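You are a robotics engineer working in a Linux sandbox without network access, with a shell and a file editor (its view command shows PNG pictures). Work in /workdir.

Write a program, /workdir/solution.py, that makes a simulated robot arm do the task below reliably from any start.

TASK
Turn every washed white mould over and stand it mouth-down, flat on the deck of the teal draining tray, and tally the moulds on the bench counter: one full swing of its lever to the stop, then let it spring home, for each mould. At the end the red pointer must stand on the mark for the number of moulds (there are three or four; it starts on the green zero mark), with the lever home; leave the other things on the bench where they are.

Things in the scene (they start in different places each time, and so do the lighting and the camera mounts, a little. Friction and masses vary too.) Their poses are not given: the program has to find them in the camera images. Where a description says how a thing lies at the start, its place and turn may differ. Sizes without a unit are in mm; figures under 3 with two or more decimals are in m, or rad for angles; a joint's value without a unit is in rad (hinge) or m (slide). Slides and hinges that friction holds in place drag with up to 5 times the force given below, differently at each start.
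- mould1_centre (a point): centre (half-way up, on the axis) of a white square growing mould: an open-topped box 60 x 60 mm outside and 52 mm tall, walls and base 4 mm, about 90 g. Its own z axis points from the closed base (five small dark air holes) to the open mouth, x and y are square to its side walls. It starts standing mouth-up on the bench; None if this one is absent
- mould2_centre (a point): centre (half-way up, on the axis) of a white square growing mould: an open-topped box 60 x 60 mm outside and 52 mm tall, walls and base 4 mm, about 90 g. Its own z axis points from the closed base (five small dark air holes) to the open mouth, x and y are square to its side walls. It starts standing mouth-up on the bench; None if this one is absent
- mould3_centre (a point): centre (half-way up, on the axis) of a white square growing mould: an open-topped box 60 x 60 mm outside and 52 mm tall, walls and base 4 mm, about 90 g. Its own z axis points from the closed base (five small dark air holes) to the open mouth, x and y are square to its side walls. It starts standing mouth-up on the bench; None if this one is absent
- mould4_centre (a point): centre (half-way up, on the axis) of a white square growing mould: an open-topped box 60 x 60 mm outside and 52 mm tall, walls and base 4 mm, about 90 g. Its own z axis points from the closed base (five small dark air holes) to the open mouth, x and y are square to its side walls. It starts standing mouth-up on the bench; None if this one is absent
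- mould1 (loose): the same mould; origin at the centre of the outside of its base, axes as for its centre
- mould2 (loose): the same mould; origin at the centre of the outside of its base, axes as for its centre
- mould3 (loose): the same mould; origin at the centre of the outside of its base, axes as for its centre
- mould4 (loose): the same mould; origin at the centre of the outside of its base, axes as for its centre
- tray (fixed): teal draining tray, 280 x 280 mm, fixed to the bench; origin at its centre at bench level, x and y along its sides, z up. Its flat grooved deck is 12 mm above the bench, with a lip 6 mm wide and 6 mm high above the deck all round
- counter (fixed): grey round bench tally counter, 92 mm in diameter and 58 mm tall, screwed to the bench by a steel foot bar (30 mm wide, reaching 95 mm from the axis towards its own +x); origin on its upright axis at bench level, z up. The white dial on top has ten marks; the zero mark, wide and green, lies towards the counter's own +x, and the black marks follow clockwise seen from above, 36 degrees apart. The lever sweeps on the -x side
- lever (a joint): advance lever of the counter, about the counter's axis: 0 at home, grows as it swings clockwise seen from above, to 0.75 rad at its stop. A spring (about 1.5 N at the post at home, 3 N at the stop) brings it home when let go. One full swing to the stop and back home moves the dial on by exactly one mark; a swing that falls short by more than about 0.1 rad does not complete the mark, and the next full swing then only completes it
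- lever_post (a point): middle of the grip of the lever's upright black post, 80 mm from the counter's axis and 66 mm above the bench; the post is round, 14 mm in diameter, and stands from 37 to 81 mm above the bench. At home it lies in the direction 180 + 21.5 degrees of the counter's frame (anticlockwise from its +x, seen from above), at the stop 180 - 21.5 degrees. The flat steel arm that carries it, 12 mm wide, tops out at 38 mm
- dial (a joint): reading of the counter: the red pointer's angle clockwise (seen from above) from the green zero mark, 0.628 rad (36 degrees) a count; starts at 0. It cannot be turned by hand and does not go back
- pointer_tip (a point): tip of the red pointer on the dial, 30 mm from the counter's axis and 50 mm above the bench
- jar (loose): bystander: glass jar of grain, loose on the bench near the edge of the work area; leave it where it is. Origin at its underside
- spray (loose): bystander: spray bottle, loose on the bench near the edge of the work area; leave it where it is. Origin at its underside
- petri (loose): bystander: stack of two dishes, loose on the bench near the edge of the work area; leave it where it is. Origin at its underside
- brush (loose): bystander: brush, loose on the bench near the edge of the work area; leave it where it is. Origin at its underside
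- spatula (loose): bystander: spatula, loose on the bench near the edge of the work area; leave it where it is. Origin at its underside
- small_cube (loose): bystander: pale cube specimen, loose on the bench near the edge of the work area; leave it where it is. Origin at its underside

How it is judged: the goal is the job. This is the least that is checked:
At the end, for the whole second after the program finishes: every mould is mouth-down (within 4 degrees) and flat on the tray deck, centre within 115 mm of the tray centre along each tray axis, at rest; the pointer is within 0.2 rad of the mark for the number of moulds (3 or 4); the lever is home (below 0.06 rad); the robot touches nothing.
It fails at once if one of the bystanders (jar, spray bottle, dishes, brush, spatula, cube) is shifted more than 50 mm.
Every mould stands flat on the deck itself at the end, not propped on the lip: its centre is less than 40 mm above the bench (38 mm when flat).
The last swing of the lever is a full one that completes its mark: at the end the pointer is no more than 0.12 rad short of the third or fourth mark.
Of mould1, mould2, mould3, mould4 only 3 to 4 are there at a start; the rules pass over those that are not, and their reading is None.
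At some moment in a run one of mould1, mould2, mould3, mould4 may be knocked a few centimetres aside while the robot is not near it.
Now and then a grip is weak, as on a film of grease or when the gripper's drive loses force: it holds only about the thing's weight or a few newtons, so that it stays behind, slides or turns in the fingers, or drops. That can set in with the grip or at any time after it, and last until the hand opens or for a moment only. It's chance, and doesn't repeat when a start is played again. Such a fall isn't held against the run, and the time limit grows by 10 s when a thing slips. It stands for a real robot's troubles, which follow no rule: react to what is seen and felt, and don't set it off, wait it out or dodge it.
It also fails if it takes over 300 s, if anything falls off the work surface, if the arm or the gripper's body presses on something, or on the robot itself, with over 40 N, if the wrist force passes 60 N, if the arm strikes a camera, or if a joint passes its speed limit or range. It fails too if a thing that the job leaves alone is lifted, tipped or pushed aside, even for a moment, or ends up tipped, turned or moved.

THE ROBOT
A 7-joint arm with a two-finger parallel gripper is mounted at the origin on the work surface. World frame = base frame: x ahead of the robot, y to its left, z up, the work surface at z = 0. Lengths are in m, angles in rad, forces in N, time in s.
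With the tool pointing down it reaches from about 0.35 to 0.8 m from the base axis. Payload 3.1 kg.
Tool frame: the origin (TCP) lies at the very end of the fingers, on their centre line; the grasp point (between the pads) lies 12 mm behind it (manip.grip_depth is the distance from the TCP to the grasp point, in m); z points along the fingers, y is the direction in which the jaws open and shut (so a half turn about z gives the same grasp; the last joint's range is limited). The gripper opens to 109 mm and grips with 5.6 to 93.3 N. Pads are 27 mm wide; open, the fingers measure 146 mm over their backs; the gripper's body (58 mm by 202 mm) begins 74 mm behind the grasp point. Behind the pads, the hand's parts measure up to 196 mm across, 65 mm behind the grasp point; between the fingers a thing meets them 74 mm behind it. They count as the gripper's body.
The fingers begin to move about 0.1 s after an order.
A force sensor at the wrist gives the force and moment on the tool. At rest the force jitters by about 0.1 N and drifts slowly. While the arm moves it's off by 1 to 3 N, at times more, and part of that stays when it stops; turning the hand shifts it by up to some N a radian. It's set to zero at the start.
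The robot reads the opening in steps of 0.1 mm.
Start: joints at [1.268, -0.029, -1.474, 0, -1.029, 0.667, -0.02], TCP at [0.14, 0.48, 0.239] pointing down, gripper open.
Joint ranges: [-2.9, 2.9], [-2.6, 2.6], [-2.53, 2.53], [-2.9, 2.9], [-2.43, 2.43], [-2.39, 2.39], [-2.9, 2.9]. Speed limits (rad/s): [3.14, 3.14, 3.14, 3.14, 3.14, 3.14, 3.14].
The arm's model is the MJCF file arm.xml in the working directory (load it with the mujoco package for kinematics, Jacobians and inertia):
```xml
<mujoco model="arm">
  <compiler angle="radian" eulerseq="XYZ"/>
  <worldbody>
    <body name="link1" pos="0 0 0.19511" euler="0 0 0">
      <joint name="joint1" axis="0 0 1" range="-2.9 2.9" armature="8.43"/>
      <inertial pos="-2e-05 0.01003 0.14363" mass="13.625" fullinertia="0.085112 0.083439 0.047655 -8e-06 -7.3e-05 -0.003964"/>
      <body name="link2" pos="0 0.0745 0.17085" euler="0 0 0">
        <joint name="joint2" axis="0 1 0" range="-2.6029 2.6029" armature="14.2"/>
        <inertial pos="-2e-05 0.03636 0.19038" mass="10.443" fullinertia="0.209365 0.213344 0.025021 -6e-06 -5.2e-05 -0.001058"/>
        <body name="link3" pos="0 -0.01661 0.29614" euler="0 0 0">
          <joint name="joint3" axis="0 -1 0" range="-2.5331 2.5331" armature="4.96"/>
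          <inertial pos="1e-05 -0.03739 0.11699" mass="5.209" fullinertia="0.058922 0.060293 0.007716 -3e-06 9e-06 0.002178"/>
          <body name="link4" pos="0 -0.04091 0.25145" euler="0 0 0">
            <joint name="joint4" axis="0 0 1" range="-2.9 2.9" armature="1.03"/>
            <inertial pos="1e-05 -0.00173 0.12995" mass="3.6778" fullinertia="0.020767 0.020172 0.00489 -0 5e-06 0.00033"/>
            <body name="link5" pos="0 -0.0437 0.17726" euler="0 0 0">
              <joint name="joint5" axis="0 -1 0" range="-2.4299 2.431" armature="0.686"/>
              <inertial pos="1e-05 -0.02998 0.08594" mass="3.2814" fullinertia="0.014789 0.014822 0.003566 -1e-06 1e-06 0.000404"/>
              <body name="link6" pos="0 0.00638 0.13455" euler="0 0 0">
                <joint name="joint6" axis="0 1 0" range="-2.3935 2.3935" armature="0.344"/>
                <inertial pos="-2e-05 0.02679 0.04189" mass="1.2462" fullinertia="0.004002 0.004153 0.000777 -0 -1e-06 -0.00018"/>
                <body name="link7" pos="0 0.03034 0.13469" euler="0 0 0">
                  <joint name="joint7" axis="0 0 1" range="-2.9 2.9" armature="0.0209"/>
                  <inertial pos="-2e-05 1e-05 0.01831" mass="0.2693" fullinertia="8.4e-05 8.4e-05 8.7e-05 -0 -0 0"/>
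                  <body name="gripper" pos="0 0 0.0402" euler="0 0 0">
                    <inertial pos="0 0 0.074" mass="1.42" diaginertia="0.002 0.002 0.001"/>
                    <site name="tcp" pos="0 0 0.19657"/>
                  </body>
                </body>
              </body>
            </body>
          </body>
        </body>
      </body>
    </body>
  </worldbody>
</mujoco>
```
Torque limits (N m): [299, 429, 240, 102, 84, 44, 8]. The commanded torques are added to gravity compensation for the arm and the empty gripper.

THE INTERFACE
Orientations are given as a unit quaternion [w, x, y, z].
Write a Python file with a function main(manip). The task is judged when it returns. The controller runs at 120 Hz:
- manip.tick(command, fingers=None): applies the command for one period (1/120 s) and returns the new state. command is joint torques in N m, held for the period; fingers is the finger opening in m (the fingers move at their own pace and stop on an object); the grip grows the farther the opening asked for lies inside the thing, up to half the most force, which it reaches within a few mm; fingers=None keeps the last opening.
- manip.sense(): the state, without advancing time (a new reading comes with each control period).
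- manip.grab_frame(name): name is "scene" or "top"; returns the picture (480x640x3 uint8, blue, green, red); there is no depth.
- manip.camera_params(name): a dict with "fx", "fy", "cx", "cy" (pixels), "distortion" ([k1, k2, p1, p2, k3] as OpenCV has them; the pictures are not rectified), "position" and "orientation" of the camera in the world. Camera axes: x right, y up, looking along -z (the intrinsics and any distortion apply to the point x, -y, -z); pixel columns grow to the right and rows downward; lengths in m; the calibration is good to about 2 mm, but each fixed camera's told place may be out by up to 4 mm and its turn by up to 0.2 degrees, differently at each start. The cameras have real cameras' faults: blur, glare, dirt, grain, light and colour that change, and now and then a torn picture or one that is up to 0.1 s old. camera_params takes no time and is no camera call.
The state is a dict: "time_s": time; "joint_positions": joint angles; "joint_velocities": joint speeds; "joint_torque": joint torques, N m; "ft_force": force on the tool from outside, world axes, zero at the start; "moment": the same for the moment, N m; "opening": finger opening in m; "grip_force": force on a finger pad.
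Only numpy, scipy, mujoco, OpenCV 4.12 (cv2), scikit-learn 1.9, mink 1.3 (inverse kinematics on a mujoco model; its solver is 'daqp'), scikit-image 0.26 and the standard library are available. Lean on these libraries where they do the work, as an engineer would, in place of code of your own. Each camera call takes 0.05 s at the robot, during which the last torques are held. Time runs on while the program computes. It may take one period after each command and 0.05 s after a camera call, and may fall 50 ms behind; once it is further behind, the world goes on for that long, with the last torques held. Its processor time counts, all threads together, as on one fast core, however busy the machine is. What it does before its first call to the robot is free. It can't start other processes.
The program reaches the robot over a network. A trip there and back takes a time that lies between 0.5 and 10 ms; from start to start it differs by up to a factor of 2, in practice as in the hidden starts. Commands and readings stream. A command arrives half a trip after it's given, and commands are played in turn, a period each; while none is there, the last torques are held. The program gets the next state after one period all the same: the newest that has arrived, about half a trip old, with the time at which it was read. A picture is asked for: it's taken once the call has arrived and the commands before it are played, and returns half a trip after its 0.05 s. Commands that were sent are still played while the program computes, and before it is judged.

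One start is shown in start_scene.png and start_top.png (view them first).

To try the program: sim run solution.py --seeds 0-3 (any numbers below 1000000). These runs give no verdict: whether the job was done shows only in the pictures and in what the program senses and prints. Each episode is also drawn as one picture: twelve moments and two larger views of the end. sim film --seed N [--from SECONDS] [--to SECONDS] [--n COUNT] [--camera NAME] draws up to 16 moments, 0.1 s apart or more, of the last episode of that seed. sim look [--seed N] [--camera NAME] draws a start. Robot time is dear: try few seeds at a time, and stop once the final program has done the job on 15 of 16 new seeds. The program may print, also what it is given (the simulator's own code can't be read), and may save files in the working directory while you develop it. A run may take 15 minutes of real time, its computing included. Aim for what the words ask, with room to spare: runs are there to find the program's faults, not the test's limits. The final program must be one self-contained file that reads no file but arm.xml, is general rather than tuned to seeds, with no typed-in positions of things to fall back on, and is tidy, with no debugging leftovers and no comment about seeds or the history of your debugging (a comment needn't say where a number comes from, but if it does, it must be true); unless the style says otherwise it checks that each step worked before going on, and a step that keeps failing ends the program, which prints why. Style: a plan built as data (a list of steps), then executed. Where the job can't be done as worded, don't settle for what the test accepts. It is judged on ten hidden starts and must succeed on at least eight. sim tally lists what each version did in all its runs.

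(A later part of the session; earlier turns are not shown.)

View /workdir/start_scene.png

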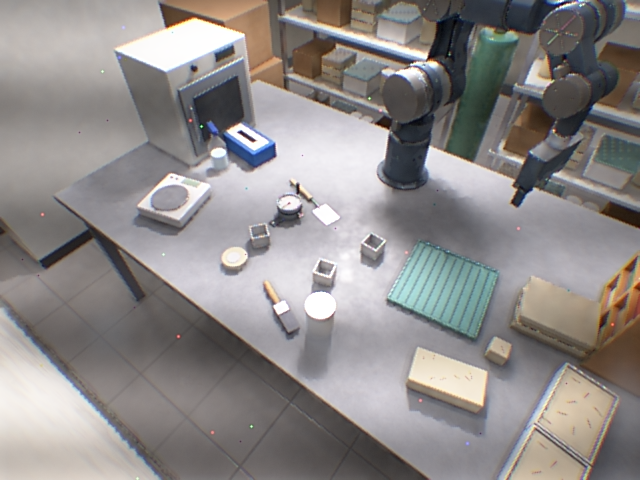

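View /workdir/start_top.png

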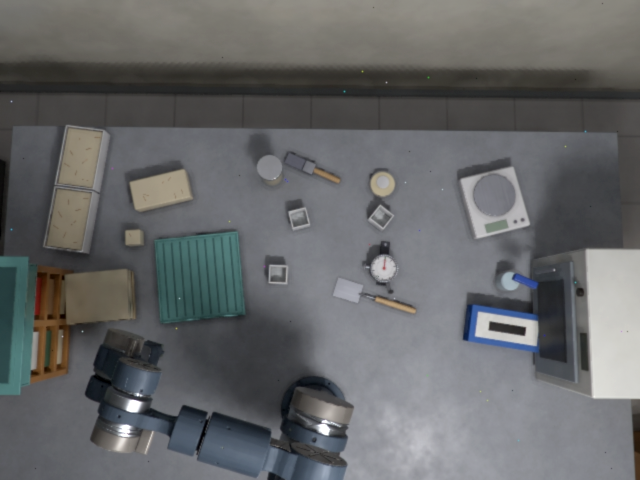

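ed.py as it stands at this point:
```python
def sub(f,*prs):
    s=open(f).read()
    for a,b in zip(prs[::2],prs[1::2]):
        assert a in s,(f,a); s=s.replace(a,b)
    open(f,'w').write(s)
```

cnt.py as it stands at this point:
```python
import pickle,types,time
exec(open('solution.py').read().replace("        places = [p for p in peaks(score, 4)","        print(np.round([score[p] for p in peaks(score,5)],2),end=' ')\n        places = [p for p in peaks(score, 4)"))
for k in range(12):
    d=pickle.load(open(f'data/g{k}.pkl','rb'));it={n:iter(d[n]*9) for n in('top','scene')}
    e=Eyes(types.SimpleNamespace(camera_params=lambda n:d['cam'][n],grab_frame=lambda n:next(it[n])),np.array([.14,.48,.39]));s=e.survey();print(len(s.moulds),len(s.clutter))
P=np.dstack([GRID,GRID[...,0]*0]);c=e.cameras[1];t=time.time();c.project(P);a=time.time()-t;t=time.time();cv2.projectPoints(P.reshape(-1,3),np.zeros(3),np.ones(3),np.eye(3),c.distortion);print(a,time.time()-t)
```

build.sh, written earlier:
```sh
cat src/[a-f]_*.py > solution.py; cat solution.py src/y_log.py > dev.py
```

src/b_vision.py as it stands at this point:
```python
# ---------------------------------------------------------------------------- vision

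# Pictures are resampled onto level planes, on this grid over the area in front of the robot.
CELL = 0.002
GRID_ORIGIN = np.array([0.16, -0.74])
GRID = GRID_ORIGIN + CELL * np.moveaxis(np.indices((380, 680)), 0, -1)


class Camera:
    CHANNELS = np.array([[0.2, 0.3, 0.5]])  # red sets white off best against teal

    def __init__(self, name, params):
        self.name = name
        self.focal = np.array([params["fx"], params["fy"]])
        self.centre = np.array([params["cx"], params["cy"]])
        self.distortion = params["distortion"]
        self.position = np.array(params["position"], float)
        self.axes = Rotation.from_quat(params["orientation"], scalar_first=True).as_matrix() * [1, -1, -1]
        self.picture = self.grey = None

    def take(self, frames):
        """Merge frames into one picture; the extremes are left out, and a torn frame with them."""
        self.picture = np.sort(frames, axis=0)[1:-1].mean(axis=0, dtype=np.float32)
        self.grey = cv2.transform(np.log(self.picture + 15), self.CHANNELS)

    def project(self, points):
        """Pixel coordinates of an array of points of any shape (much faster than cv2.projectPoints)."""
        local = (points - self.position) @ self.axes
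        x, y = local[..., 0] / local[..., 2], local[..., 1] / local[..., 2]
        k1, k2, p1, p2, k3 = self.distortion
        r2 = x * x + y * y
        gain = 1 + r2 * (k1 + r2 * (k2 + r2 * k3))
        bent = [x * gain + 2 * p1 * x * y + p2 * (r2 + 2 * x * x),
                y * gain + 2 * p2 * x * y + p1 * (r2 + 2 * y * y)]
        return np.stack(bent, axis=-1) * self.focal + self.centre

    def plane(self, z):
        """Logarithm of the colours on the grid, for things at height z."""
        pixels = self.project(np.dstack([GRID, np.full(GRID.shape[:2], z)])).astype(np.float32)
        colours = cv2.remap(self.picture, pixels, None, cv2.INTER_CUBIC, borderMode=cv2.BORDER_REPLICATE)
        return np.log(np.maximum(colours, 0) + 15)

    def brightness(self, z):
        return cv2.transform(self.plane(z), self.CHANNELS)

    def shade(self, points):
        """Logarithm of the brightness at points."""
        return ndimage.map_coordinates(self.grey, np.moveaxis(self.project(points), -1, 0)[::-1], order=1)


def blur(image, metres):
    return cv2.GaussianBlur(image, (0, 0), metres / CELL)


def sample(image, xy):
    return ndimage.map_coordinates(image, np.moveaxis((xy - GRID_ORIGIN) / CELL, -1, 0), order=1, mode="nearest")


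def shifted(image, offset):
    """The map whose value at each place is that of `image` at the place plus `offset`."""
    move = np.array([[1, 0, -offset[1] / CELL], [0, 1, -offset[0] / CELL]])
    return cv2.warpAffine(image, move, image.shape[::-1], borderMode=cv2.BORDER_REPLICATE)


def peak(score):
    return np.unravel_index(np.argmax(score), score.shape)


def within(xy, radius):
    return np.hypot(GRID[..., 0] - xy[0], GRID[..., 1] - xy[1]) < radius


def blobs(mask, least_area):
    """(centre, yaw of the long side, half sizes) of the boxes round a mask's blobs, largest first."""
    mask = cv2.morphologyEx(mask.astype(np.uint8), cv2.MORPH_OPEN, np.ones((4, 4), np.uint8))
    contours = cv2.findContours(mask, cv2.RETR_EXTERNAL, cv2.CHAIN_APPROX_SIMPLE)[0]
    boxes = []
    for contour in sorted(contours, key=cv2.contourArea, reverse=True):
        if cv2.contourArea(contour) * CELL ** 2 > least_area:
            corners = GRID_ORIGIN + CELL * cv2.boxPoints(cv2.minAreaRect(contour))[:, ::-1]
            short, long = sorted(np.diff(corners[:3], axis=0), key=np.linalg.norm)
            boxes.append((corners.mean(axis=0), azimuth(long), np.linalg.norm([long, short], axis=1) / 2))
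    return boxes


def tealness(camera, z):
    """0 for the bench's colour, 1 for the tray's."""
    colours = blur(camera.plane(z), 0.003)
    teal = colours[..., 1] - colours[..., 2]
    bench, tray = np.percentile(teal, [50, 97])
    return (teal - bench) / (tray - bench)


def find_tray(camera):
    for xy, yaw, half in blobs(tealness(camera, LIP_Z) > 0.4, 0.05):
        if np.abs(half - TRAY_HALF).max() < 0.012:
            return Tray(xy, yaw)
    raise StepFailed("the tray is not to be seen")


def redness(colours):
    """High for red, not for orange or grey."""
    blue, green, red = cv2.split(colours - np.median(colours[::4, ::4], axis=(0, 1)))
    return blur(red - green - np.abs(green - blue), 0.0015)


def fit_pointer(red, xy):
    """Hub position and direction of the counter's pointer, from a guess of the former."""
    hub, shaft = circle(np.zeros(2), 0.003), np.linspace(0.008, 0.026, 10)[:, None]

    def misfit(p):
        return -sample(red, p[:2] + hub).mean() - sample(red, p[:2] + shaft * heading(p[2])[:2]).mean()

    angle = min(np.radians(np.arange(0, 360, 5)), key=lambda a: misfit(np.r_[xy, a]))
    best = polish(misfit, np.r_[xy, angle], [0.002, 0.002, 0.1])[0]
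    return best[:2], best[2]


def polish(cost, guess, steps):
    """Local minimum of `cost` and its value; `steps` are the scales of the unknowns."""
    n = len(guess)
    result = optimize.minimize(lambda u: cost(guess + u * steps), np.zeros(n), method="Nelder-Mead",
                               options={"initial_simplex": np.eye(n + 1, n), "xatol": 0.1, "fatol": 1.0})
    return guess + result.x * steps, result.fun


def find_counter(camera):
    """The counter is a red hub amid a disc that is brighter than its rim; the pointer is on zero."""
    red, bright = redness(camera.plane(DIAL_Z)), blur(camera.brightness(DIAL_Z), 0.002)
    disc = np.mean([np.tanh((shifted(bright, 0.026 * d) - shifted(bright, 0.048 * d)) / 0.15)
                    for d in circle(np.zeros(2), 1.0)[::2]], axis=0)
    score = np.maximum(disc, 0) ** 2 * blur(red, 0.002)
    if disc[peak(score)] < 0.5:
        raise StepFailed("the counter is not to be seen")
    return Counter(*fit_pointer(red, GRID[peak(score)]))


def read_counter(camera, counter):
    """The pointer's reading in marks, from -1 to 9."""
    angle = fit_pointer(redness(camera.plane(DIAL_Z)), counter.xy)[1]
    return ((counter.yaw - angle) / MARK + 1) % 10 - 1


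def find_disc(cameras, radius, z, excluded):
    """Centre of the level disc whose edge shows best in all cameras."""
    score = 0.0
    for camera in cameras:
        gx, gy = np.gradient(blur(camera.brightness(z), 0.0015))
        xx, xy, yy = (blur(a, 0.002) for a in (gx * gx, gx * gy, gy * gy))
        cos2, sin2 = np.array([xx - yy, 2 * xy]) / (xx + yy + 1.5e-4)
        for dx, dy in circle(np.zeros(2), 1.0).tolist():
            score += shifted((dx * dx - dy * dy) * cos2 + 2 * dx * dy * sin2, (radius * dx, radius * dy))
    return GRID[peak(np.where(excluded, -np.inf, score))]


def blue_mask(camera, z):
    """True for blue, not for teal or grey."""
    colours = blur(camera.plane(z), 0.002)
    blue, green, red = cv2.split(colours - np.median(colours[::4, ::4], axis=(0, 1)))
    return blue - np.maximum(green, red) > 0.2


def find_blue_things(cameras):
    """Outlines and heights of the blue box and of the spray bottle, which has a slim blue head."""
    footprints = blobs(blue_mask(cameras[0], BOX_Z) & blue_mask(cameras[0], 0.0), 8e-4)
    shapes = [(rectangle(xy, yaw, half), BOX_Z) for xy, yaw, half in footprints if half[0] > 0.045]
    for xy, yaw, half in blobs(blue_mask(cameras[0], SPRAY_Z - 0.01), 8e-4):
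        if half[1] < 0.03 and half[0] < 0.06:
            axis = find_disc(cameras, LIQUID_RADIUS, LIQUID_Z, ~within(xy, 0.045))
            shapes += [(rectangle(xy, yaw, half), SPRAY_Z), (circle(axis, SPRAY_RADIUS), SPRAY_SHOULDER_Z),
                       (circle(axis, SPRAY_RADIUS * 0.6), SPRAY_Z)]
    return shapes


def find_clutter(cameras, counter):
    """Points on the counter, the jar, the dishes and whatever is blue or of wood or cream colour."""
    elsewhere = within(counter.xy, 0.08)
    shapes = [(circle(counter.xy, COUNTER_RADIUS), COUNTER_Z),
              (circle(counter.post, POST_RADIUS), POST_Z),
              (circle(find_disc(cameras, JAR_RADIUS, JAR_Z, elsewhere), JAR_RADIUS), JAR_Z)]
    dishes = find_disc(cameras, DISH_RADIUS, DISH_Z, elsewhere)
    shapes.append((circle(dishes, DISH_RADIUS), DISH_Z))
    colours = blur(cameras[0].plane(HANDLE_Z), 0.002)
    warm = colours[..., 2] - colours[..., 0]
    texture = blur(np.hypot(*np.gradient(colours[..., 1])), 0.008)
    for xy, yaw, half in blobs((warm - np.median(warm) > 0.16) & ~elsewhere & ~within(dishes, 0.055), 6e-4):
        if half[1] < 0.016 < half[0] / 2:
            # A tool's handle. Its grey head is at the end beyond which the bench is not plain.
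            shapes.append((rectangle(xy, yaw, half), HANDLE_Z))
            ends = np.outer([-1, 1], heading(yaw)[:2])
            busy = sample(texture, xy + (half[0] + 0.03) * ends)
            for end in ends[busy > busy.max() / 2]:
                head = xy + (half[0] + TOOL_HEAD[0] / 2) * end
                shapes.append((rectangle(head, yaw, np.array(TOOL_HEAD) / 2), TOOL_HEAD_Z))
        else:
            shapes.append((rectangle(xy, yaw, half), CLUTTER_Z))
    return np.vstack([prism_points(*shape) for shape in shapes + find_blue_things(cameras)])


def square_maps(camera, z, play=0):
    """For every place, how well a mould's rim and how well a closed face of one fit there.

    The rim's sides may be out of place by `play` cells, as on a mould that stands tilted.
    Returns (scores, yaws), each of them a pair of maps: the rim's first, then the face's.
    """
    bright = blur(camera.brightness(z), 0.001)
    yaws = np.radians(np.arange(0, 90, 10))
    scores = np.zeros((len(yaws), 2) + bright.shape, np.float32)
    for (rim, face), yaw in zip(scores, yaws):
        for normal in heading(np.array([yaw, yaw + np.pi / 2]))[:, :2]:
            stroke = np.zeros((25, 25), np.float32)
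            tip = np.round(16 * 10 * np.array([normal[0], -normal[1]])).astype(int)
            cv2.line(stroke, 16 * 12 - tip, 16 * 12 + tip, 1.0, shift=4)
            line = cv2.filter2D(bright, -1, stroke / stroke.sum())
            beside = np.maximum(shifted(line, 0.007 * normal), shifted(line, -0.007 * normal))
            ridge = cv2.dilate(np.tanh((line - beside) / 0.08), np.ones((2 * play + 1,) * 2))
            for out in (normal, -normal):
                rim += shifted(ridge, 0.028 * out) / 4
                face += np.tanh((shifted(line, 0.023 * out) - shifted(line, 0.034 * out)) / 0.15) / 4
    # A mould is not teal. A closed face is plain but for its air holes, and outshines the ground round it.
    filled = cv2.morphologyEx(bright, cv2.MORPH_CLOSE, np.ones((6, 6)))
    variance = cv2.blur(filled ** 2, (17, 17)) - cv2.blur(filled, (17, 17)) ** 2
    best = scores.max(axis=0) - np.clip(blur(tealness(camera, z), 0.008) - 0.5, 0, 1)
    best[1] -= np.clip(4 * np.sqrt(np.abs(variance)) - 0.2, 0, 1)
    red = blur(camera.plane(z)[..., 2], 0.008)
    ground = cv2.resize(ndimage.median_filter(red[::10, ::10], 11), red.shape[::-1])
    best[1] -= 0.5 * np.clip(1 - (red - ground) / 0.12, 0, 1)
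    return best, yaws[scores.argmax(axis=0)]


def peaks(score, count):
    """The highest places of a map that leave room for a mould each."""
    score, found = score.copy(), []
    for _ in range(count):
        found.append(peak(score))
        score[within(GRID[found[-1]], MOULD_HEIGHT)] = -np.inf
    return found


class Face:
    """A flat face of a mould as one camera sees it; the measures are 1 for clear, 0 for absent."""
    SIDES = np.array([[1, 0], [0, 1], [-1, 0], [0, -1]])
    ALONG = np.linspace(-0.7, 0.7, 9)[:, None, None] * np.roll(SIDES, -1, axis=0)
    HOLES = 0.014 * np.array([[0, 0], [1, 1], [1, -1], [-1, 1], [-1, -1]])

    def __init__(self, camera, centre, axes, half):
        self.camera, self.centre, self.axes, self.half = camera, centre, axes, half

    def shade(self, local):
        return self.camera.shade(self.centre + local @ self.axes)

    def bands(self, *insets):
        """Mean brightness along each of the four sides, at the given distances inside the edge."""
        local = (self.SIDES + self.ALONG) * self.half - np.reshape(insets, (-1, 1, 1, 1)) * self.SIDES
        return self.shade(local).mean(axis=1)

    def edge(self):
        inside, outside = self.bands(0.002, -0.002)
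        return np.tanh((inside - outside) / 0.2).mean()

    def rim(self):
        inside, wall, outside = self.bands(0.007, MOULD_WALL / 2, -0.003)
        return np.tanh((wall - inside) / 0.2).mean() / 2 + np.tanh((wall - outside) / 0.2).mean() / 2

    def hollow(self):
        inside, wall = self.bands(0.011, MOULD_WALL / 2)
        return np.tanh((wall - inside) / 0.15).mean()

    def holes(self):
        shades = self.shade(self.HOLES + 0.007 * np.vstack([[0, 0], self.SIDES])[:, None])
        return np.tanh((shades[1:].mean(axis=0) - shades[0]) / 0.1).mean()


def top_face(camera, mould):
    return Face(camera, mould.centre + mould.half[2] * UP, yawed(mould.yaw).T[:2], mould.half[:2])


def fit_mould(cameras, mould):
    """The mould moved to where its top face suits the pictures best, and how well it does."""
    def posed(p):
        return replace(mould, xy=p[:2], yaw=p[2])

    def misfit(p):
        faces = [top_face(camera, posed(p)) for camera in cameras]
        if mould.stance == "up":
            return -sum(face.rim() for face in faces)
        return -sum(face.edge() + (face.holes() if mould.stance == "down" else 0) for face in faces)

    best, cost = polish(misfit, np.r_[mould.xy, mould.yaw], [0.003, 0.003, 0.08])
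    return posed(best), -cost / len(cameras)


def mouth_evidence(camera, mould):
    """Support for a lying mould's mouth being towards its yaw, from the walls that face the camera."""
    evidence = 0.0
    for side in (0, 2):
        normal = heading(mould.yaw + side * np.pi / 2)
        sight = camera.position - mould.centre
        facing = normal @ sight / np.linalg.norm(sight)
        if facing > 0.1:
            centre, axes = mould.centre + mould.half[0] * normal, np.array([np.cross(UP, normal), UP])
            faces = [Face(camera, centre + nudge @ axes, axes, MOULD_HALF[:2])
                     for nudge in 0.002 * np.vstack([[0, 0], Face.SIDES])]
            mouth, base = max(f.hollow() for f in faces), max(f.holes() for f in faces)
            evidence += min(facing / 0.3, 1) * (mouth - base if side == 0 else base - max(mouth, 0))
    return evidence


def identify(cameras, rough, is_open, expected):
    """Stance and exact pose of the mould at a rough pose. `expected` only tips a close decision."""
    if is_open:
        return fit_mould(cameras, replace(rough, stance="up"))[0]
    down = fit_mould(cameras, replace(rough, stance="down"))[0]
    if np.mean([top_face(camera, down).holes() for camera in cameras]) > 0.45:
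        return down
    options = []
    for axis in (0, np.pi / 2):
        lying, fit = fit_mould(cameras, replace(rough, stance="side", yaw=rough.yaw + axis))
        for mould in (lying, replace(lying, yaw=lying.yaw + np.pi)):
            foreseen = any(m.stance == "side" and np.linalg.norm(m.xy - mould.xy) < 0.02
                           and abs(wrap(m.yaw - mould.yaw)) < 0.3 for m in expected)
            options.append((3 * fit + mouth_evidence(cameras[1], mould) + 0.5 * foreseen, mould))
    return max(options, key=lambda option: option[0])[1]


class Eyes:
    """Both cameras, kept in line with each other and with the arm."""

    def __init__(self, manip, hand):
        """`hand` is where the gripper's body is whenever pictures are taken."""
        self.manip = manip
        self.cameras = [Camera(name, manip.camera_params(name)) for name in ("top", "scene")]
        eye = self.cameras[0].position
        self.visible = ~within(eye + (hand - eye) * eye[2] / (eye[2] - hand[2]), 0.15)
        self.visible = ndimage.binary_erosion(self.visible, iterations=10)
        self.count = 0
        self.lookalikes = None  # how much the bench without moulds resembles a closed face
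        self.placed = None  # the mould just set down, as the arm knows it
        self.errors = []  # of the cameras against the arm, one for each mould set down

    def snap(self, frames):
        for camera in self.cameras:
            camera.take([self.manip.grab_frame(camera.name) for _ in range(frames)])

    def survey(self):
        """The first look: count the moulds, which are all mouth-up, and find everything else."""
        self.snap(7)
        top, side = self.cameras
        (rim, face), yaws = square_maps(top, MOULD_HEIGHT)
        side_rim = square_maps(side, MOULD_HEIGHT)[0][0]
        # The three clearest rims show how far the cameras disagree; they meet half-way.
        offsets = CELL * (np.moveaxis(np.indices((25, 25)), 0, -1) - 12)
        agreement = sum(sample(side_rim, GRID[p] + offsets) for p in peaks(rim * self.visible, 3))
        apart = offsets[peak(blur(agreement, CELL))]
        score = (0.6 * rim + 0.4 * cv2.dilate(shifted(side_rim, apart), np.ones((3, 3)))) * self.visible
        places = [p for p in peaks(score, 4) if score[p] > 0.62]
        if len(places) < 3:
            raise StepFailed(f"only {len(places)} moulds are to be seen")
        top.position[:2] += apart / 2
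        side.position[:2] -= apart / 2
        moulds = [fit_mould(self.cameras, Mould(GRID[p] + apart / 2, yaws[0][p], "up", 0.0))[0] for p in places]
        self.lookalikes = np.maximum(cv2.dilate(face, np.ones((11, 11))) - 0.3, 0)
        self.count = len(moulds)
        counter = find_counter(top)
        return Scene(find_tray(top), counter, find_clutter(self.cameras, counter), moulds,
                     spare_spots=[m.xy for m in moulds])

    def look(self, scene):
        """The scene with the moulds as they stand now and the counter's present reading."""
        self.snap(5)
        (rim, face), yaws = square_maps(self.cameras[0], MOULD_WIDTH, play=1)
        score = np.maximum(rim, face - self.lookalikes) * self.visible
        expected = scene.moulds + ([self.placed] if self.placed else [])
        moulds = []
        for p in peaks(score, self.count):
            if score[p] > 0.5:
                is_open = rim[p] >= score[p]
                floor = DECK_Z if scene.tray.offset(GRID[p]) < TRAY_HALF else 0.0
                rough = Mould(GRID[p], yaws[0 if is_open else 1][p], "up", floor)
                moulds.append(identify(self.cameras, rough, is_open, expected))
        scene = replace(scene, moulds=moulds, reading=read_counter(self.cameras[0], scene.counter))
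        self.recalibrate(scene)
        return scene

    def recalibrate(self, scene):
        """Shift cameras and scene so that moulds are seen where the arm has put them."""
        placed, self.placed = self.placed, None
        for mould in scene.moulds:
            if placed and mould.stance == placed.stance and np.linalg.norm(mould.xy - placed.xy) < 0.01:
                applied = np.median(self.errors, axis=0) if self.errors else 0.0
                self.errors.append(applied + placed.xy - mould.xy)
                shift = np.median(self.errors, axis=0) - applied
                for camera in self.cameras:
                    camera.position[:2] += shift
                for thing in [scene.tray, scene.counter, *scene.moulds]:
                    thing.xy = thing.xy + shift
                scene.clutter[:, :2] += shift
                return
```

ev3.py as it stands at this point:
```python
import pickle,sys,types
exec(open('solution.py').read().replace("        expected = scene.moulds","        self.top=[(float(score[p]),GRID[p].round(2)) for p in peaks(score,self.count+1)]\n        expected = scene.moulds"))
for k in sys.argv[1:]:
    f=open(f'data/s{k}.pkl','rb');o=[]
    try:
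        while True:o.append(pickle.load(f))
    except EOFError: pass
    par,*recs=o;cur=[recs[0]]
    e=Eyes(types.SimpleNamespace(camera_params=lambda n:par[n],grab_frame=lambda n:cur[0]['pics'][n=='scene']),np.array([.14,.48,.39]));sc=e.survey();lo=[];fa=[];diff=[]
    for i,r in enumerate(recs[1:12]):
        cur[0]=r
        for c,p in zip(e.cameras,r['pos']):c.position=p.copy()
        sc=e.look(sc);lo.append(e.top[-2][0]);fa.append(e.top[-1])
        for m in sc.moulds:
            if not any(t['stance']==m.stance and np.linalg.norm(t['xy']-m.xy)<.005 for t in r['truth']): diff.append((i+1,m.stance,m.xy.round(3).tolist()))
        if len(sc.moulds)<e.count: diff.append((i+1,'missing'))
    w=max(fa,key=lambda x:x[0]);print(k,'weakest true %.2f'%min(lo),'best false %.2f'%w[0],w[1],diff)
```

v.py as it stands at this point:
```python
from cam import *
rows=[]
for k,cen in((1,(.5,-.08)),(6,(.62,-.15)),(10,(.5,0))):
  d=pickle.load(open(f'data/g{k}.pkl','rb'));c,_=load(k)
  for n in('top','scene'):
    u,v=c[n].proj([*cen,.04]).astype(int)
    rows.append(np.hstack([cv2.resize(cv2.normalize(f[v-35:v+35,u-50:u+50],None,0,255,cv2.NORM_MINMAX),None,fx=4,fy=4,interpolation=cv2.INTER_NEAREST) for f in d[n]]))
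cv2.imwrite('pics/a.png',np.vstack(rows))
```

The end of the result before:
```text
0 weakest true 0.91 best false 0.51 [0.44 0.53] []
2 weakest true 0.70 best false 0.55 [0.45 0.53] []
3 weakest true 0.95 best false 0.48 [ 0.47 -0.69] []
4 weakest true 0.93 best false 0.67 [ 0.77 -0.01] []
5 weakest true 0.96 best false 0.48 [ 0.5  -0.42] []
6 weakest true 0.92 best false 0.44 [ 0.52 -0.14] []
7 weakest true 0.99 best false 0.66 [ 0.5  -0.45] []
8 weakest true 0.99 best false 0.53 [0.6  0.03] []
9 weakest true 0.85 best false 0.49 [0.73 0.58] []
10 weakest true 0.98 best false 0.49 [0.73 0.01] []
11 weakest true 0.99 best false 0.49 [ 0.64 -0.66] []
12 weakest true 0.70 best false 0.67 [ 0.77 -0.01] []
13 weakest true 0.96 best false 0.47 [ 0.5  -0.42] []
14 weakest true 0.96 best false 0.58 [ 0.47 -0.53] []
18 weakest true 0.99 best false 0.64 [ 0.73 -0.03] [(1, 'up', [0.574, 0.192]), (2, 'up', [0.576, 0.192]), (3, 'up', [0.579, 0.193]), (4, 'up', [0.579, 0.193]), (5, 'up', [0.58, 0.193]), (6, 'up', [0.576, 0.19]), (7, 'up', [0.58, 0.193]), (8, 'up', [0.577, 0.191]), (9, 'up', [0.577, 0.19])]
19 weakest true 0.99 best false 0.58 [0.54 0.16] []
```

```bash
cd /workdir; python - <<'E'
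from ed import sub
sub('src/b_vision.py',"(rim, face), yaws = square_maps(top, MOULD_HEIGHT)","(rim, _), yaws = square_maps(top, MOULD_HEIGHT)",
'''        self.lookalikes = np.maximum(cv2.dilate(face, np.ones((11, 11))) - 0.3, 0)
''','''        elsewhere = ~np.any([within(m.xy, 0.03) for m in moulds], axis=0)
        self.lookalikes = np.array([np.maximum(cv2.dilate(fit * elsewhere, np.ones((7, 7))) - 0.35, 0)
                                    for fit in square_maps(top, MOULD_WIDTH, play=1)[0]])
''','''        (rim, face), yaws = square_maps(self.cameras[0], MOULD_WIDTH, play=1)
        score = np.maximum(rim, face - self.lookalikes) * self.visible
''','''        fits, yaws = square_maps(self.cameras[0], MOULD_WIDTH, play=1)
        rim, face = fits - self.lookalikes
        score = np.maximum(rim, face) * self.visible
''',"is_open = rim[p] >= score[p]","is_open = rim[p] > face[p]","# how much the bench without moulds resembles a closed face","# how much other things resemble a rim and a closed face","if score[p] > 0.5:","if score[p] > 0.6:")
sub('ev3.py',"(float(score[p]),GRID[p].round(2))","(float(score[p]),GRID[p].round(2),fits[:,p[0],p[1]].round(2))","lo.append(e.top[-2][0])","lo.append(e.top[-2])","'weakest true %.2f'%min(lo)","'weakest true %.2f %s %s'%min(lo,key=lambda x:x[0])")
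E
sh build.sh; export OMP_NUM_THREADS=1; python ev3.py 0 2 3 4 > data/e1 & python ev3.py 5 6 7 8 > data/e2 & python ev3.py 9 10 11 12 > data/e3 & python ev3.py 13 14 18 19 > data/e4; wait; cat data/e[1234] | cut -c1-170
```

```text
0 weakest true 0.91 [ 0.45 -0.02] [0.91 0.43] best false 0.48 [0.72 0.58] []
2 weakest true 0.94 [0.56 0.11] [0.94 0.48] best false 0.48 [0.72 0.58] []
3 weakest true 0.95 [0.52 0.35] [0.21 0.95] best false 0.43 [ 0.43 -0.68] []
4 weakest true 0.93 [0.6  0.14] [-0.6   0.93] best false 0.38 [ 0.63 -0.67] []
5 weakest true 0.96 [0.48 0.08] [ 0.96 -0.73] best false 0.43 [0.27 0.57] []
6 weakest true 0.92 [ 0.5  -0.19] [ 0.92 -0.44] best false 0.48 [ 0.63 -0.54] []
7 weakest true 0.99 [0.57 0.18] [-0.49  0.99] best false 0.51 [0.26 0.57] []
8 weakest true 0.99 [ 0.62 -0.02] [ 0.99 -0.4 ] best false 0.42 [0.39 0.42] []
9 weakest true 0.85 [ 0.57 -0.05] [ 0.85 -0.7 ] best false 0.41 [0.73 0.58] []
10 weakest true 0.98 [ 0.64 -0.21] [ 0.98 -0.56] best false 0.46 [ 0.25 -0.72] []
11 weakest true 0.99 [0.58 0.06] [ 0.99 -0.35] best false 0.46 [0.49 0.15] []
12 weakest true 0.94 [0.6  0.14] [0.38 0.94] best false 0.46 [ 0.6  -0.39] []
13 weakest true 0.96 [0.48 0.08] [ 0.96 -0.65] best false 0.44 [0.27 0.57] []
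14 weakest true 0.96 [0.52 0.42] [-0.53  0.96] best false 0.56 [0.27 0.56] []
18 weakest true 0.99 [0.57 0.02] [-0.58  0.99] best false 0.54 [ 0.73 -0.03] [(1, 'up', [0.574, 0.192]), (2, 'up', [0.576, 0.192]), (3, 'up', [0.579, 0.193]), (4, 'up', [
19 weakest true 0.99 [0.41 0.41] [-0.74  0.99] best false 0.58 [0.54 0.16] []
```

```bash
cd /workdir; export OMP_NUM_THREADS=1; (python stress.py 7 $(seq 0 9) > data/st1.txt & python stress.py 8 $(seq 10 19) > data/st2.txt & python cnt.py | head -12 | cut -c1-34 | tr '\n' ';'; wait); echo; cat data/st[12].txt | awk '{print $3,$4}' | sort | uniq -c | sort -k2,2n | tail -4; grep -c STUCK data/st[12].txt; awk 'length>120' solution.py; sim run dev.py --seeds 205 | cut -c1-200
```

```text
[0.98 0.96 0.96 0.95 0.35] 4 4904;[0.98 0.97 0.97 0.93 0.36] 4 5000;[0.98 0.94 0.93 0.38 0.35] 3 4928;[0.95 0.94 0.91 0.88 0.42] 4 5174;[1.   0.99 0.99 0.99 0.35] 4 5192;[1.   0.98 0.98 0.95 0.33] 4 4968;[1.   0.98 0.97 0.37 0.29] 3 5044;[0.98 0.97 0.96 0.89 0.36] 4 4934;[0.99 0.94 0.87 0.86 0.29] 4 4984;[0.98 0.98 0.97 0.3  0.3 ] 3 4273;[0.98 0.96 0.94 0.92 0.3 ] 4 4908;[0.98 0.96 0.95 0.95 0.38] 4 4026;
      1 8 tmax0.6
      5 8 tmax0.5
      2 9 tmax0.5
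      2 9 tmax0.6
data/st1.txt:0
data/st2.txt:0
seed 205: ran (209.82 s, 12.22 s of it while the program computed)
  peaks (forces smoothed over 0.04 s; joint_speed as a share of its limit): {'wrist_N': 12.69, 'joint_speed': 0.67}
  printed:
    rec 20
    t=3 up(541,-87,76) up(565,18,29) up(658,-53,4) up(520,-197,37) r=0.00  
    t=18 up(541,-87,76) up(520,-197,37) up(658,-53,4) up(574,193,27) r=0.00 exp side(486,265,125T)  [turn 45 o92 c0.0 n8] touch+1.6
    t=35 up(542,-88,76) side(486,265,-53T) up(660,-54,4) up(576,192,27) r=0.00 exp side(486,265,-55T) [ 1.9 -1. ] [turn 45 o92 c0.0 n8] touch-0.9
    t=50 up(542,-88,76) down(488,264,35T) up(659,-54,4) up(576,191,27) r=0.07 exp down(488,264,125T) [ 1.4 -1.8] [turn 45 o92 c0.0 n8] touch+0.6
    t=66 down(488,264,35T) side(390,402,-56T) up(659,-54,4) up(576,191,27) r=0.01 exp side(390,402,-55T) [ 1.3 -0.1] [turn 45 o92 c0.2 n8] touch-2.3
    t=81 down(488,264,35T) up(659,-54,4) down(389,404,36T) up(576,191,27) r=0.07 exp down(390,403,125T) [ 2.3 -2.2] [turn 45 o92 c0.0 n8] touch+2.0
    t=97 down(488,263,35T) down(390,403,36T) up(576,191,27) side(563,18,-98) r=0.01 exp side(565,18,-100) [ 3.  -2.1] [turn 35 o92 c1.5 n8] touch-1.9
    t=112 down(488,263,35T) down(389,403,36T) down(509,381,80T) up(576,191,26) r=-0.00 exp down(509,381,170T) [ 1.  -2.4] [turn 45 o92 c0.0 n8] touch+0.1
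    Grip: no proper grip (fingers 72 mm apart)
    t=122 down(488,263,34T) down(389,403,36T) down(509,381,80T) up(579,183,43) r=0.00   [turn 35 o92 c9.1 n8]
    t=138 down(488,263,35T) down(389,403,36T) down(509,381,80T) side(544,-80,97) r=0.01 exp side(541,-87,80) [-1.9 -9.4] [turn 35 o92 c3.8 n8] touch-3.0
    t=153 down(488,263,35T) down(389,403,36T) down(373,283,79T) down(509,381,81T) r=-0.01 exp down(369,284,-10T) [-2.5 -1.6] [turn 45 o92 c0.0 n8] touch+7.7
    t=167 down(487,263,35T) down(373,283,79T) down(389,403,36T) down(509,381,81T) r=1.04   skew=20 stop=0.817
    t=181 down(487,263,35T) down(373,283,79T) down(389,403,36T) down(509,382,81T) r=2.04   skew=20 stop=0.818
    t=195 down(487,263,35T) down(373,283,79T) down(389,403,36T) down(509,381,81T) r=3.05   skew=20 stop=0.820
    t=209 down(487,263,35T) down(389,403,36T) down(373,283,79T) down(509,382,81T) r=4.00   skew=20 stop=0.818
    done: 4 moulds mouth-down on the tray, counter at 4.00
seed 205 drawn, picture: /workdir/pics/film_60_205.png
1 run
```

```bash
cd /workdir; md5sum solution.py; sim run solution.py --seeds 300-307 | grep -v "^  printed"
```

```text
6fb699eb5c1f37abf51dad07e0907857  solution.py
seed 300: ran (203.4 s, 11.05 s of it while the program computed)
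  peaks (forces smoothed over 0.04 s; joint_speed as a share of its limit): {'wrist_N': 12.68, 'joint_speed': 0.67}
    CheckHold: the mould has slipped out of the fingers
    CheckHold: the mould has slipped out of the fingers
    done: 4 moulds mouth-down on the tray, counter at 4.02
seed 301: ran (135.73 s, 7.24 s of it while the program computed)
  peaks (forces smoothed over 0.04 s; joint_speed as a share of its limit): {'wrist_N': 13.52, 'joint_speed': 0.67}
    done: 3 moulds mouth-down on the tray, counter at 2.99
seed 302: ran (185.7 s, 10.58 s of it while the program computed)
  peaks (forces smoothed over 0.04 s; joint_speed as a share of its limit): {'wrist_N': 13.06, 'joint_speed': 0.67}
    done: 4 moulds mouth-down on the tray, counter at 3.96
seed 303: ran (162.12 s, 9.19 s of it while the program computed)
  peaks (forces smoothed over 0.04 s; joint_speed as a share of its limit): {'wrist_N': 12.41, 'joint_speed': 0.67}
    CheckHold: the mould has slipped out of the fingers
    done: 3 moulds mouth-down on the tray, counter at 3.01
seed 304: ran (146.53 s, 9.14 s of it while the program computed)
  peaks (forces smoothed over 0.04 s; joint_speed as a share of its limit): {'wrist_N': 12.51, 'joint_speed': 0.67}
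    CheckHold: the mould has slipped out of the fingers
    done: 3 moulds mouth-down on the tray, counter at 3.03
seed 305: ran (137.02 s, 8.76 s of it while the program computed)
  peaks (forces smoothed over 0.04 s; joint_speed as a share of its limit): {'wrist_N': 11.88, 'joint_speed': 0.67}
    done: 3 moulds mouth-down on the tray, counter at 2.99
seed 306: ran (181.71 s, 10.86 s of it while the program computed)
  peaks (forces smoothed over 0.04 s; joint_speed as a share of its limit): {'wrist_N': 11.77, 'joint_speed': 0.67}
    done: 4 moulds mouth-down on the tray, counter at 3.97
seed 307: ran (147.37 s, 9.38 s of it while the program computed)
  peaks (forces smoothed over 0.04 s; joint_speed as a share of its limit): {'wrist_N': 12.32, 'joint_speed': 0.67}
    CheckHold: the mould has slipped out of the fingers
    done: 3 moulds mouth-down on the tray, counter at 2.93
seed 300 drawn, picture: /workdir/pics/film_68_300.png
seed 301 drawn, picture: /workdir/pics/film_68_301.png
seed 302 drawn, picture: /workdir/pics/film_68_302.png
seed 303 drawn, picture: /workdir/pics/film_68_303.png
seed 304 drawn, picture: /workdir/pics/film_68_304.png
seed 305 drawn, picture: /workdir/pics/film_68_305.png
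seed 306 drawn, picture: /workdir/pics/film_68_306.png
seed 307 drawn, picture: /workdir/pics/film_68_307.png
8 run
```

```bash
cd /workdir; sim run solution.py --seeds 308-315 | grep -v "^  printed"; python - <<'E'
import cv2,glob,numpy as np
ims=[]
for s in range(300,316):
    f=sorted(glob.glob(f'pics/film_*_{s}.png'))[-1];im=cv2.resize(cv2.imread(f)[820:1020,110:500],None,fx=1.3,fy=1.3,interpolation=cv2.INTER_CUBIC);cv2.putText(im,str(s),(5,250),0,.7,(0,255,255),2);ims.append(im)
cv2.imwrite('pics/a.png',np.vstack([np.hstack(ims[i:i+4]) for i in range(0,16,4)]))
E
```

View /workdir/pics/a.png

```text
seed 308: ran (208.36 s, 12.53 s of it while the program computed)
  peaks (forces smoothed over 0.04 s; joint_speed as a share of its limit): {'wrist_N': 15.39, 'joint_speed': 0.67}
    CheckHold: the mould has slipped out of the fingers
    done: 4 moulds mouth-down on the tray, counter at 3.95
seed 309: ran (190.74 s, 11.54 s of it while the program computed)
  peaks (forces smoothed over 0.04 s; joint_speed as a share of its limit): {'wrist_N': 12.42, 'joint_speed': 0.67}
    CheckHold: the mould has slipped out of the fingers
    done: 4 moulds mouth-down on the tray, counter at 3.98
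seed 310: ran (182.58 s, 10.48 s of it while the program computed)
  peaks (forces smoothed over 0.04 s; joint_speed as a share of its limit): {'wrist_N': 11.73, 'joint_speed': 0.67}
    done: 4 moulds mouth-down on the tray, counter at 4.00
seed 311: ran (188.45 s, 11.88 s of it while the program computed)
  peaks (forces smoothed over 0.04 s; joint_speed as a share of its limit): {'wrist_N': 14.49, 'joint_speed': 0.67}
    CheckHold: the mould has slipped out of the fingers
    done: 4 moulds mouth-down on the tray, counter at 3.97
seed 312: ran (134.18 s, 7.85 s of it while the program computed)
  peaks (forces smoothed over 0.04 s; joint_speed as a share of its limit): {'wrist_N': 12.75, 'joint_speed': 0.67}
    done: 3 moulds mouth-down on the tray, counter at 3.04
seed 313: ran (150.27 s, 8.64 s of it while the program computed)
  peaks (forces smoothed over 0.04 s; joint_speed as a share of its limit): {'wrist_N': 12.63, 'joint_speed': 0.67}
    CheckHold: the mould has slipped out of the fingers
    done: 3 moulds mouth-down on the tray, counter at 3.00
seed 314: ran (180.49 s, 10.22 s of it while the program computed)
  peaks (forces smoothed over 0.04 s; joint_speed as a share of its limit): {'wrist_N': 12.89, 'joint_speed': 0.67}
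    done: 4 moulds mouth-down on the tray, counter at 3.99
seed 315: ran (215.02 s, 12.12 s of it while the program computed)
  peaks (forces smoothed over 0.04 s; joint_speed as a share of its limit): {'wrist_N': 11.97, 'joint_speed': 0.67}
    done: 4 moulds mouth-down on the tray, counter at 4.13
seed 308 drawn, picture: /workdir/pics/film_76_308.png
seed 309 drawn, picture: /workdir/pics/film_76_309.png
seed 310 drawn, picture: /workdir/pics/film_76_310.png
seed 311 drawn, picture: /workdir/pics/film_76_311.png
seed 312 drawn, picture: /workdir/pics/film_76_312.png
seed 313 drawn, picture: /workdir/pics/film_76_313.png
seed 314 drawn, picture: /workdir/pics/film_76_314.png
seed 315 drawn, picture: /workdir/pics/film_76_315.png
8 run
```

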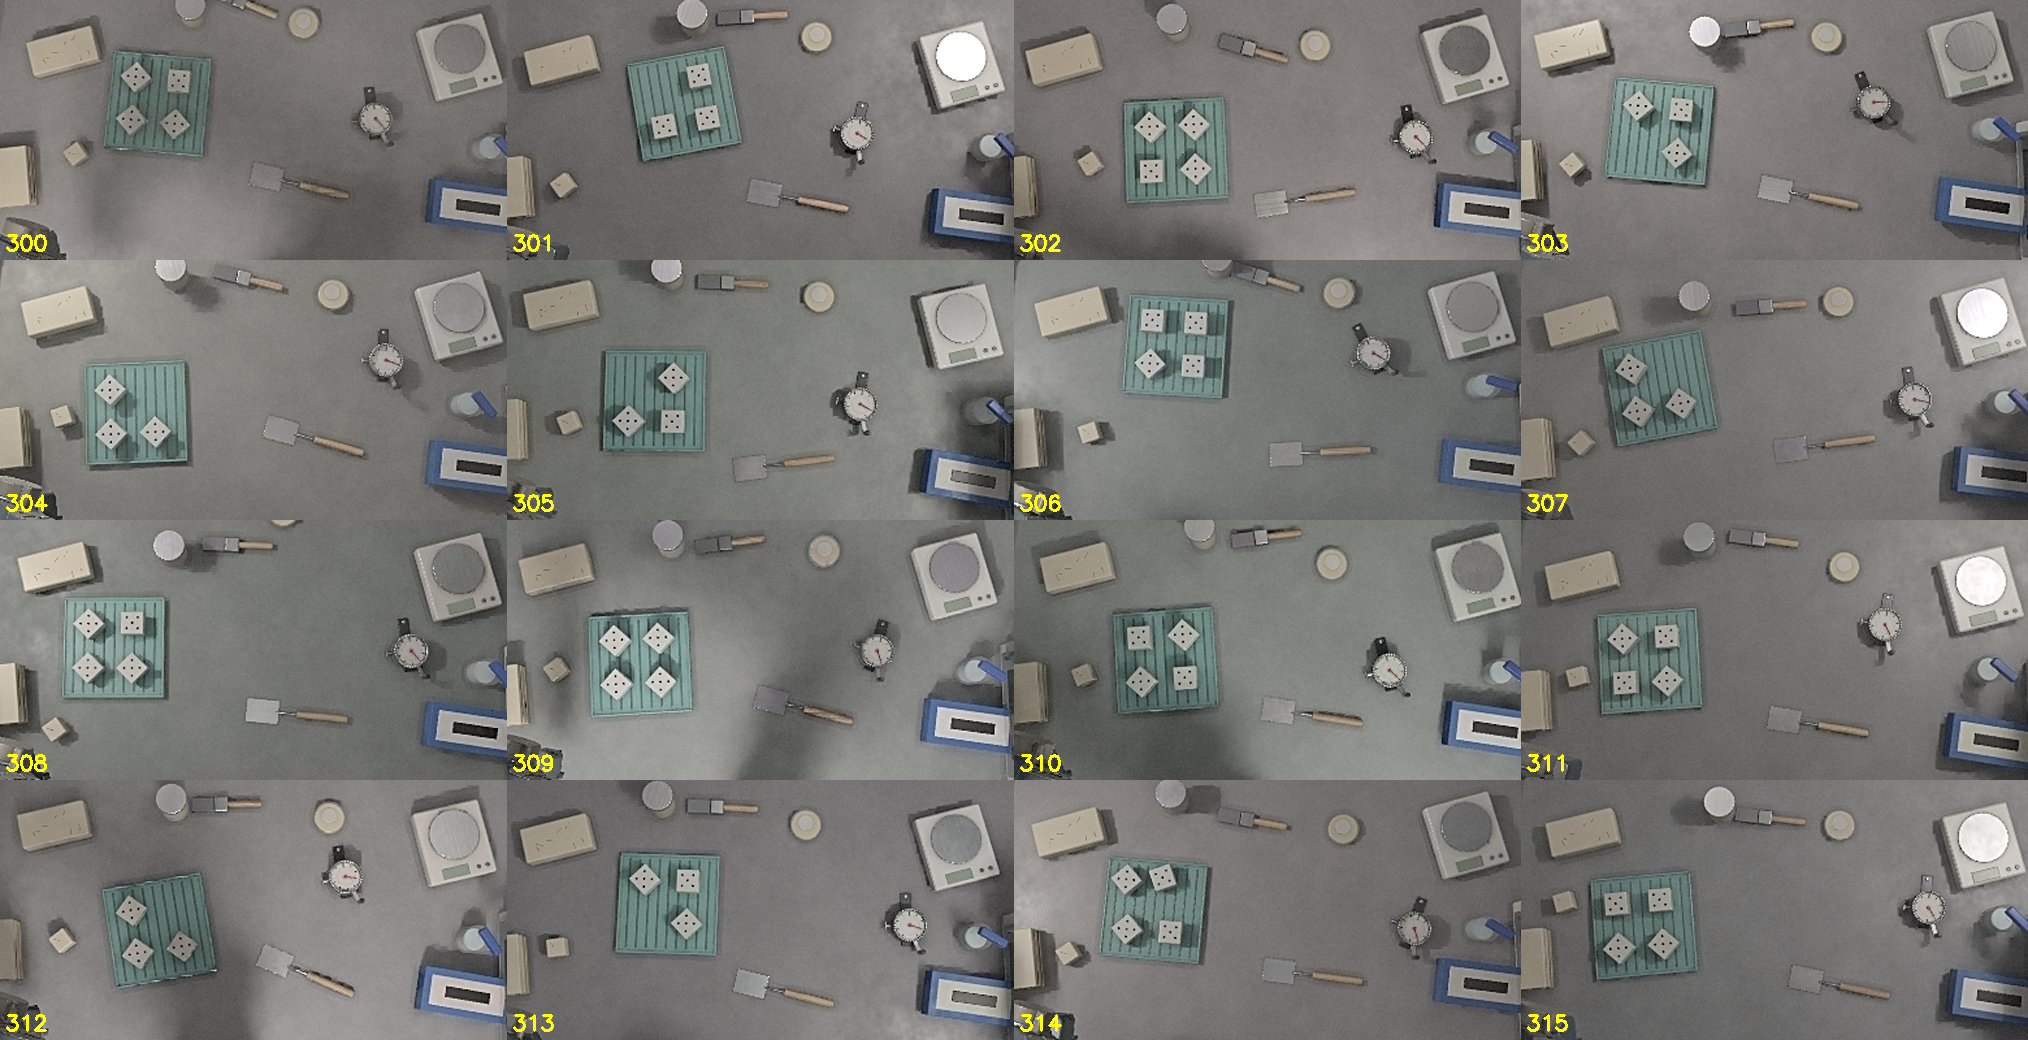

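```bash
cd /workdir; for s in $(seq 300 315); do sim film --seed $s --from 0 --n 2 --camera top; done > data/films.txt; head -2 data/films.txt; python - <<'E'
import cv2,numpy as np
ims=[]
for l in open('data/films.txt'):
    im=cv2.imread(l.split()[-1]);H,W=im.shape[:2]
    if not ims: print(im.shape)
    w=H*4//3;a,b=[np.log(cv2.GaussianBlur(x.astype(np.float32).mean(2),(0,0),.7)+15) for x in(im[:,:w],im[:,w:2*w])];d=b-a;d-=cv2.GaussianBlur(d,(0,0),6)
    ims.append(cv2.resize(np.clip(128+d*400,0,255).astype(np.uint8)[int(H*.27):int(H*.72),int(w*.16):int(w*.86)],(500,241)))
cv2.imwrite('pics/a.png',np.vstack([np.hstack(ims[i:i+4]) for i in range(0,16,4)]))
E
md5sum solution.py; grep -n -i -E "seed|debug|todo|pickle|open\(" solution.py; python - <<'E'
import re;s=open('/workdir/solution.py').read()
print('unused:',[n for n in set(re.findall(r'\b[A-Z][A-Z_]{2,}\b',s)+re.findall(r'def (\w+)',s)) if len(re.findall(r'\b'+n+r'\b',s))<2])
E
sim tally | tail -12
```

View /workdir/pics/a.png

```text
picture: /workdir/pics/part_4_300.png
picture: /workdir/pics/part_5_301.png
(450, 1200, 3)
6fb699eb5c1f37abf51dad07e0907857  solution.py
unused: ['MORPH_CLOSE', 'main', 'CHAIN_APPROX_SIMPLE', 'MORPH_OPEN', 'RETR_EXTERNAL', 'INTER_CUBIC']
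version 6, t1.py: 1 runs, on seeds 1; peak wrist force 6 N, highest fall 0 mm, largest shift of a thing to be left alone 0 mm
version 7, dev.py: 6 runs, on seeds 0-1,5-6,9,11; peak wrist force 16 N, highest fall 1 mm, largest shift of a thing to be left alone 3 mm
version 8, drop.py: 4 runs, on seeds 20-23; peak wrist force 12 N, highest fall 86 mm, largest shift of a thing to be left alone 0 mm
version 9, dev.py: 2 runs, on seeds 0,5; peak wrist force 14 N, highest fall 4 mm, largest shift of a thing to be left alone 0 mm
version 10, solution.py: 8 runs, on seeds 100-107; peak wrist force 15 N, highest fall 1 mm, largest shift of a thing to be left alone 0 mm
version 11, dev.py: 1 runs, on seeds 107; peak wrist force 12 N, highest fall 0 mm, largest shift of a thing to be left alone 0 mm
version 12, t2.py: 2 runs, on seeds 1,9; peak wrist force 16 N, highest fall 0 mm, largest shift of a thing to be left alone 0 mm
version 13, t2.py: 1 runs, on seeds 9; peak wrist force 11 N, highest fall 0 mm, largest shift of a thing to be left alone 0 mm
version 14, solution.py: 8 runs, on seeds 200-207; peak wrist force 17 N, highest fall 4 mm, largest shift of a thing to be left alone 0 mm
version 15, dev.py: 2 runs, on seeds 202,205; peak wrist force 16 N, highest fall 44 mm, largest shift of a thing to be left alone 0 mm
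version 16, dev.py: 1 runs, on seeds 205; peak wrist force 13 N, highest fall 5 mm, largest shift of a thing to be left alone 0 mm
version 17, solution.py as it stands: 16 runs, on seeds 300-315; peak wrist force 15 N, highest fall 42 mm, largest shift of a thing to be left alone 0 mm
```

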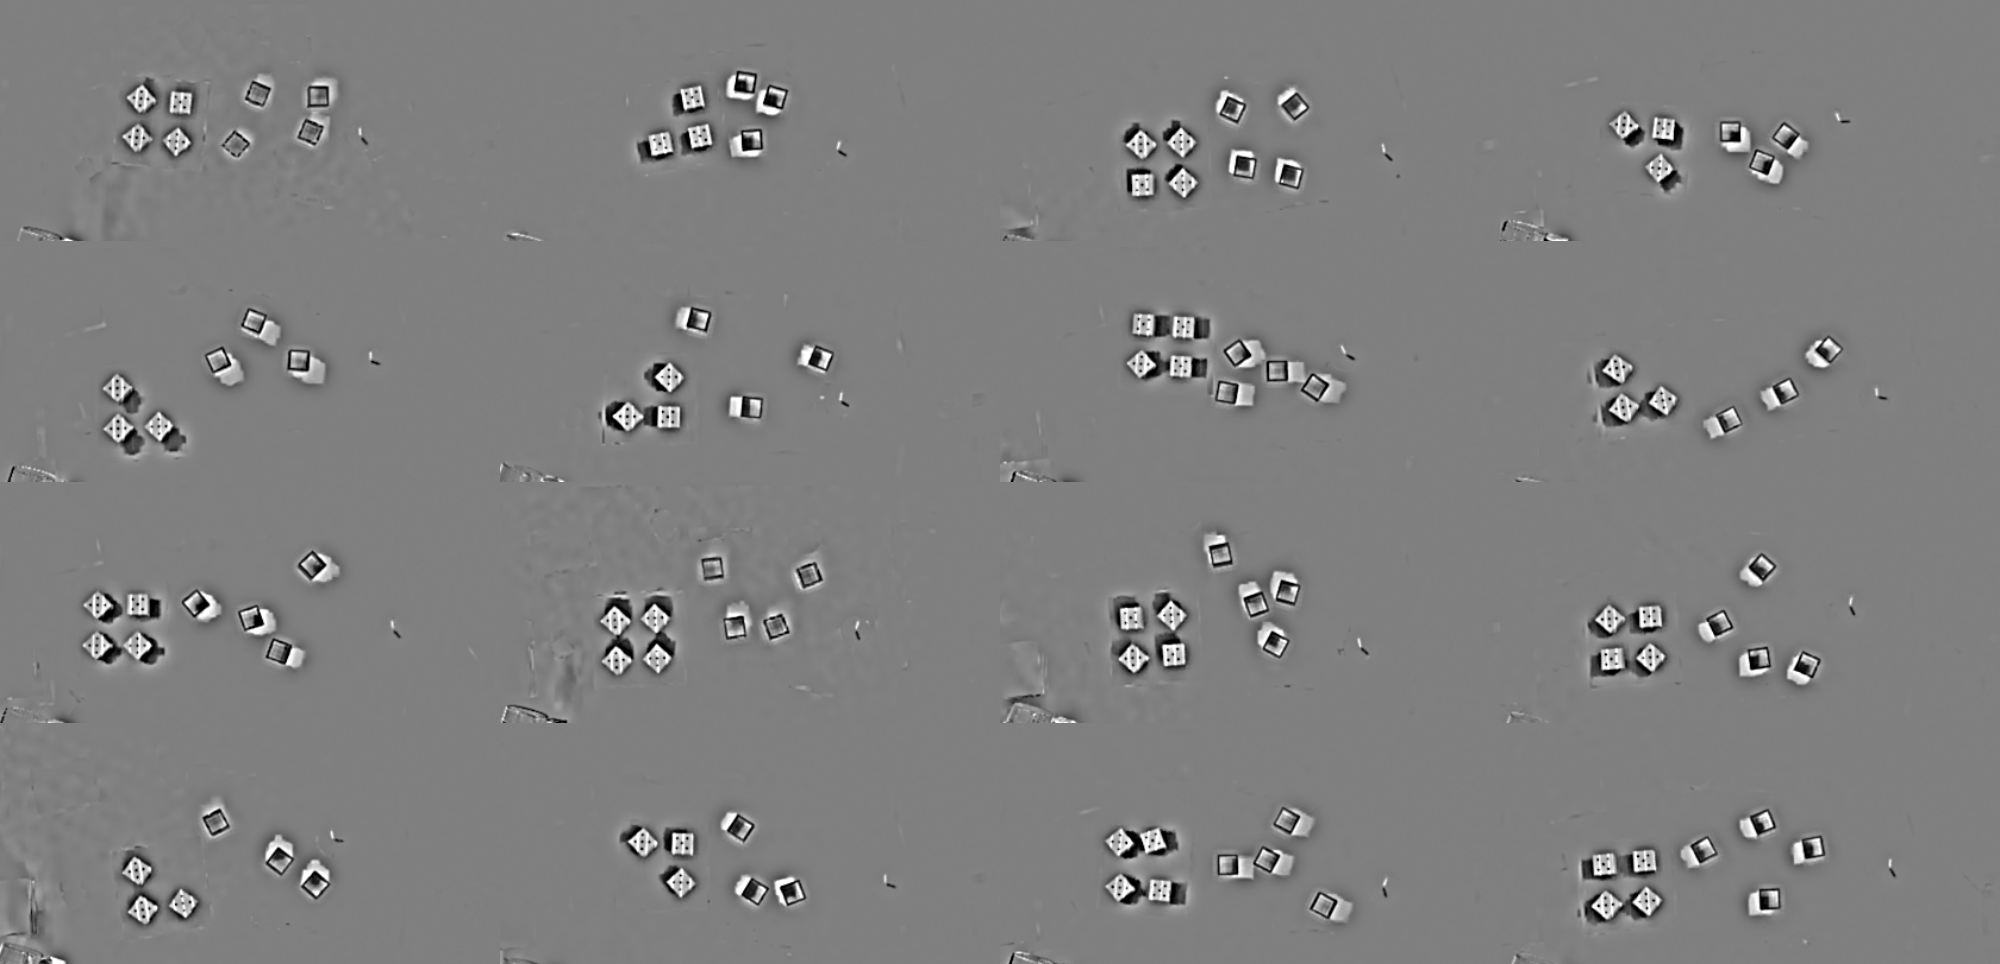

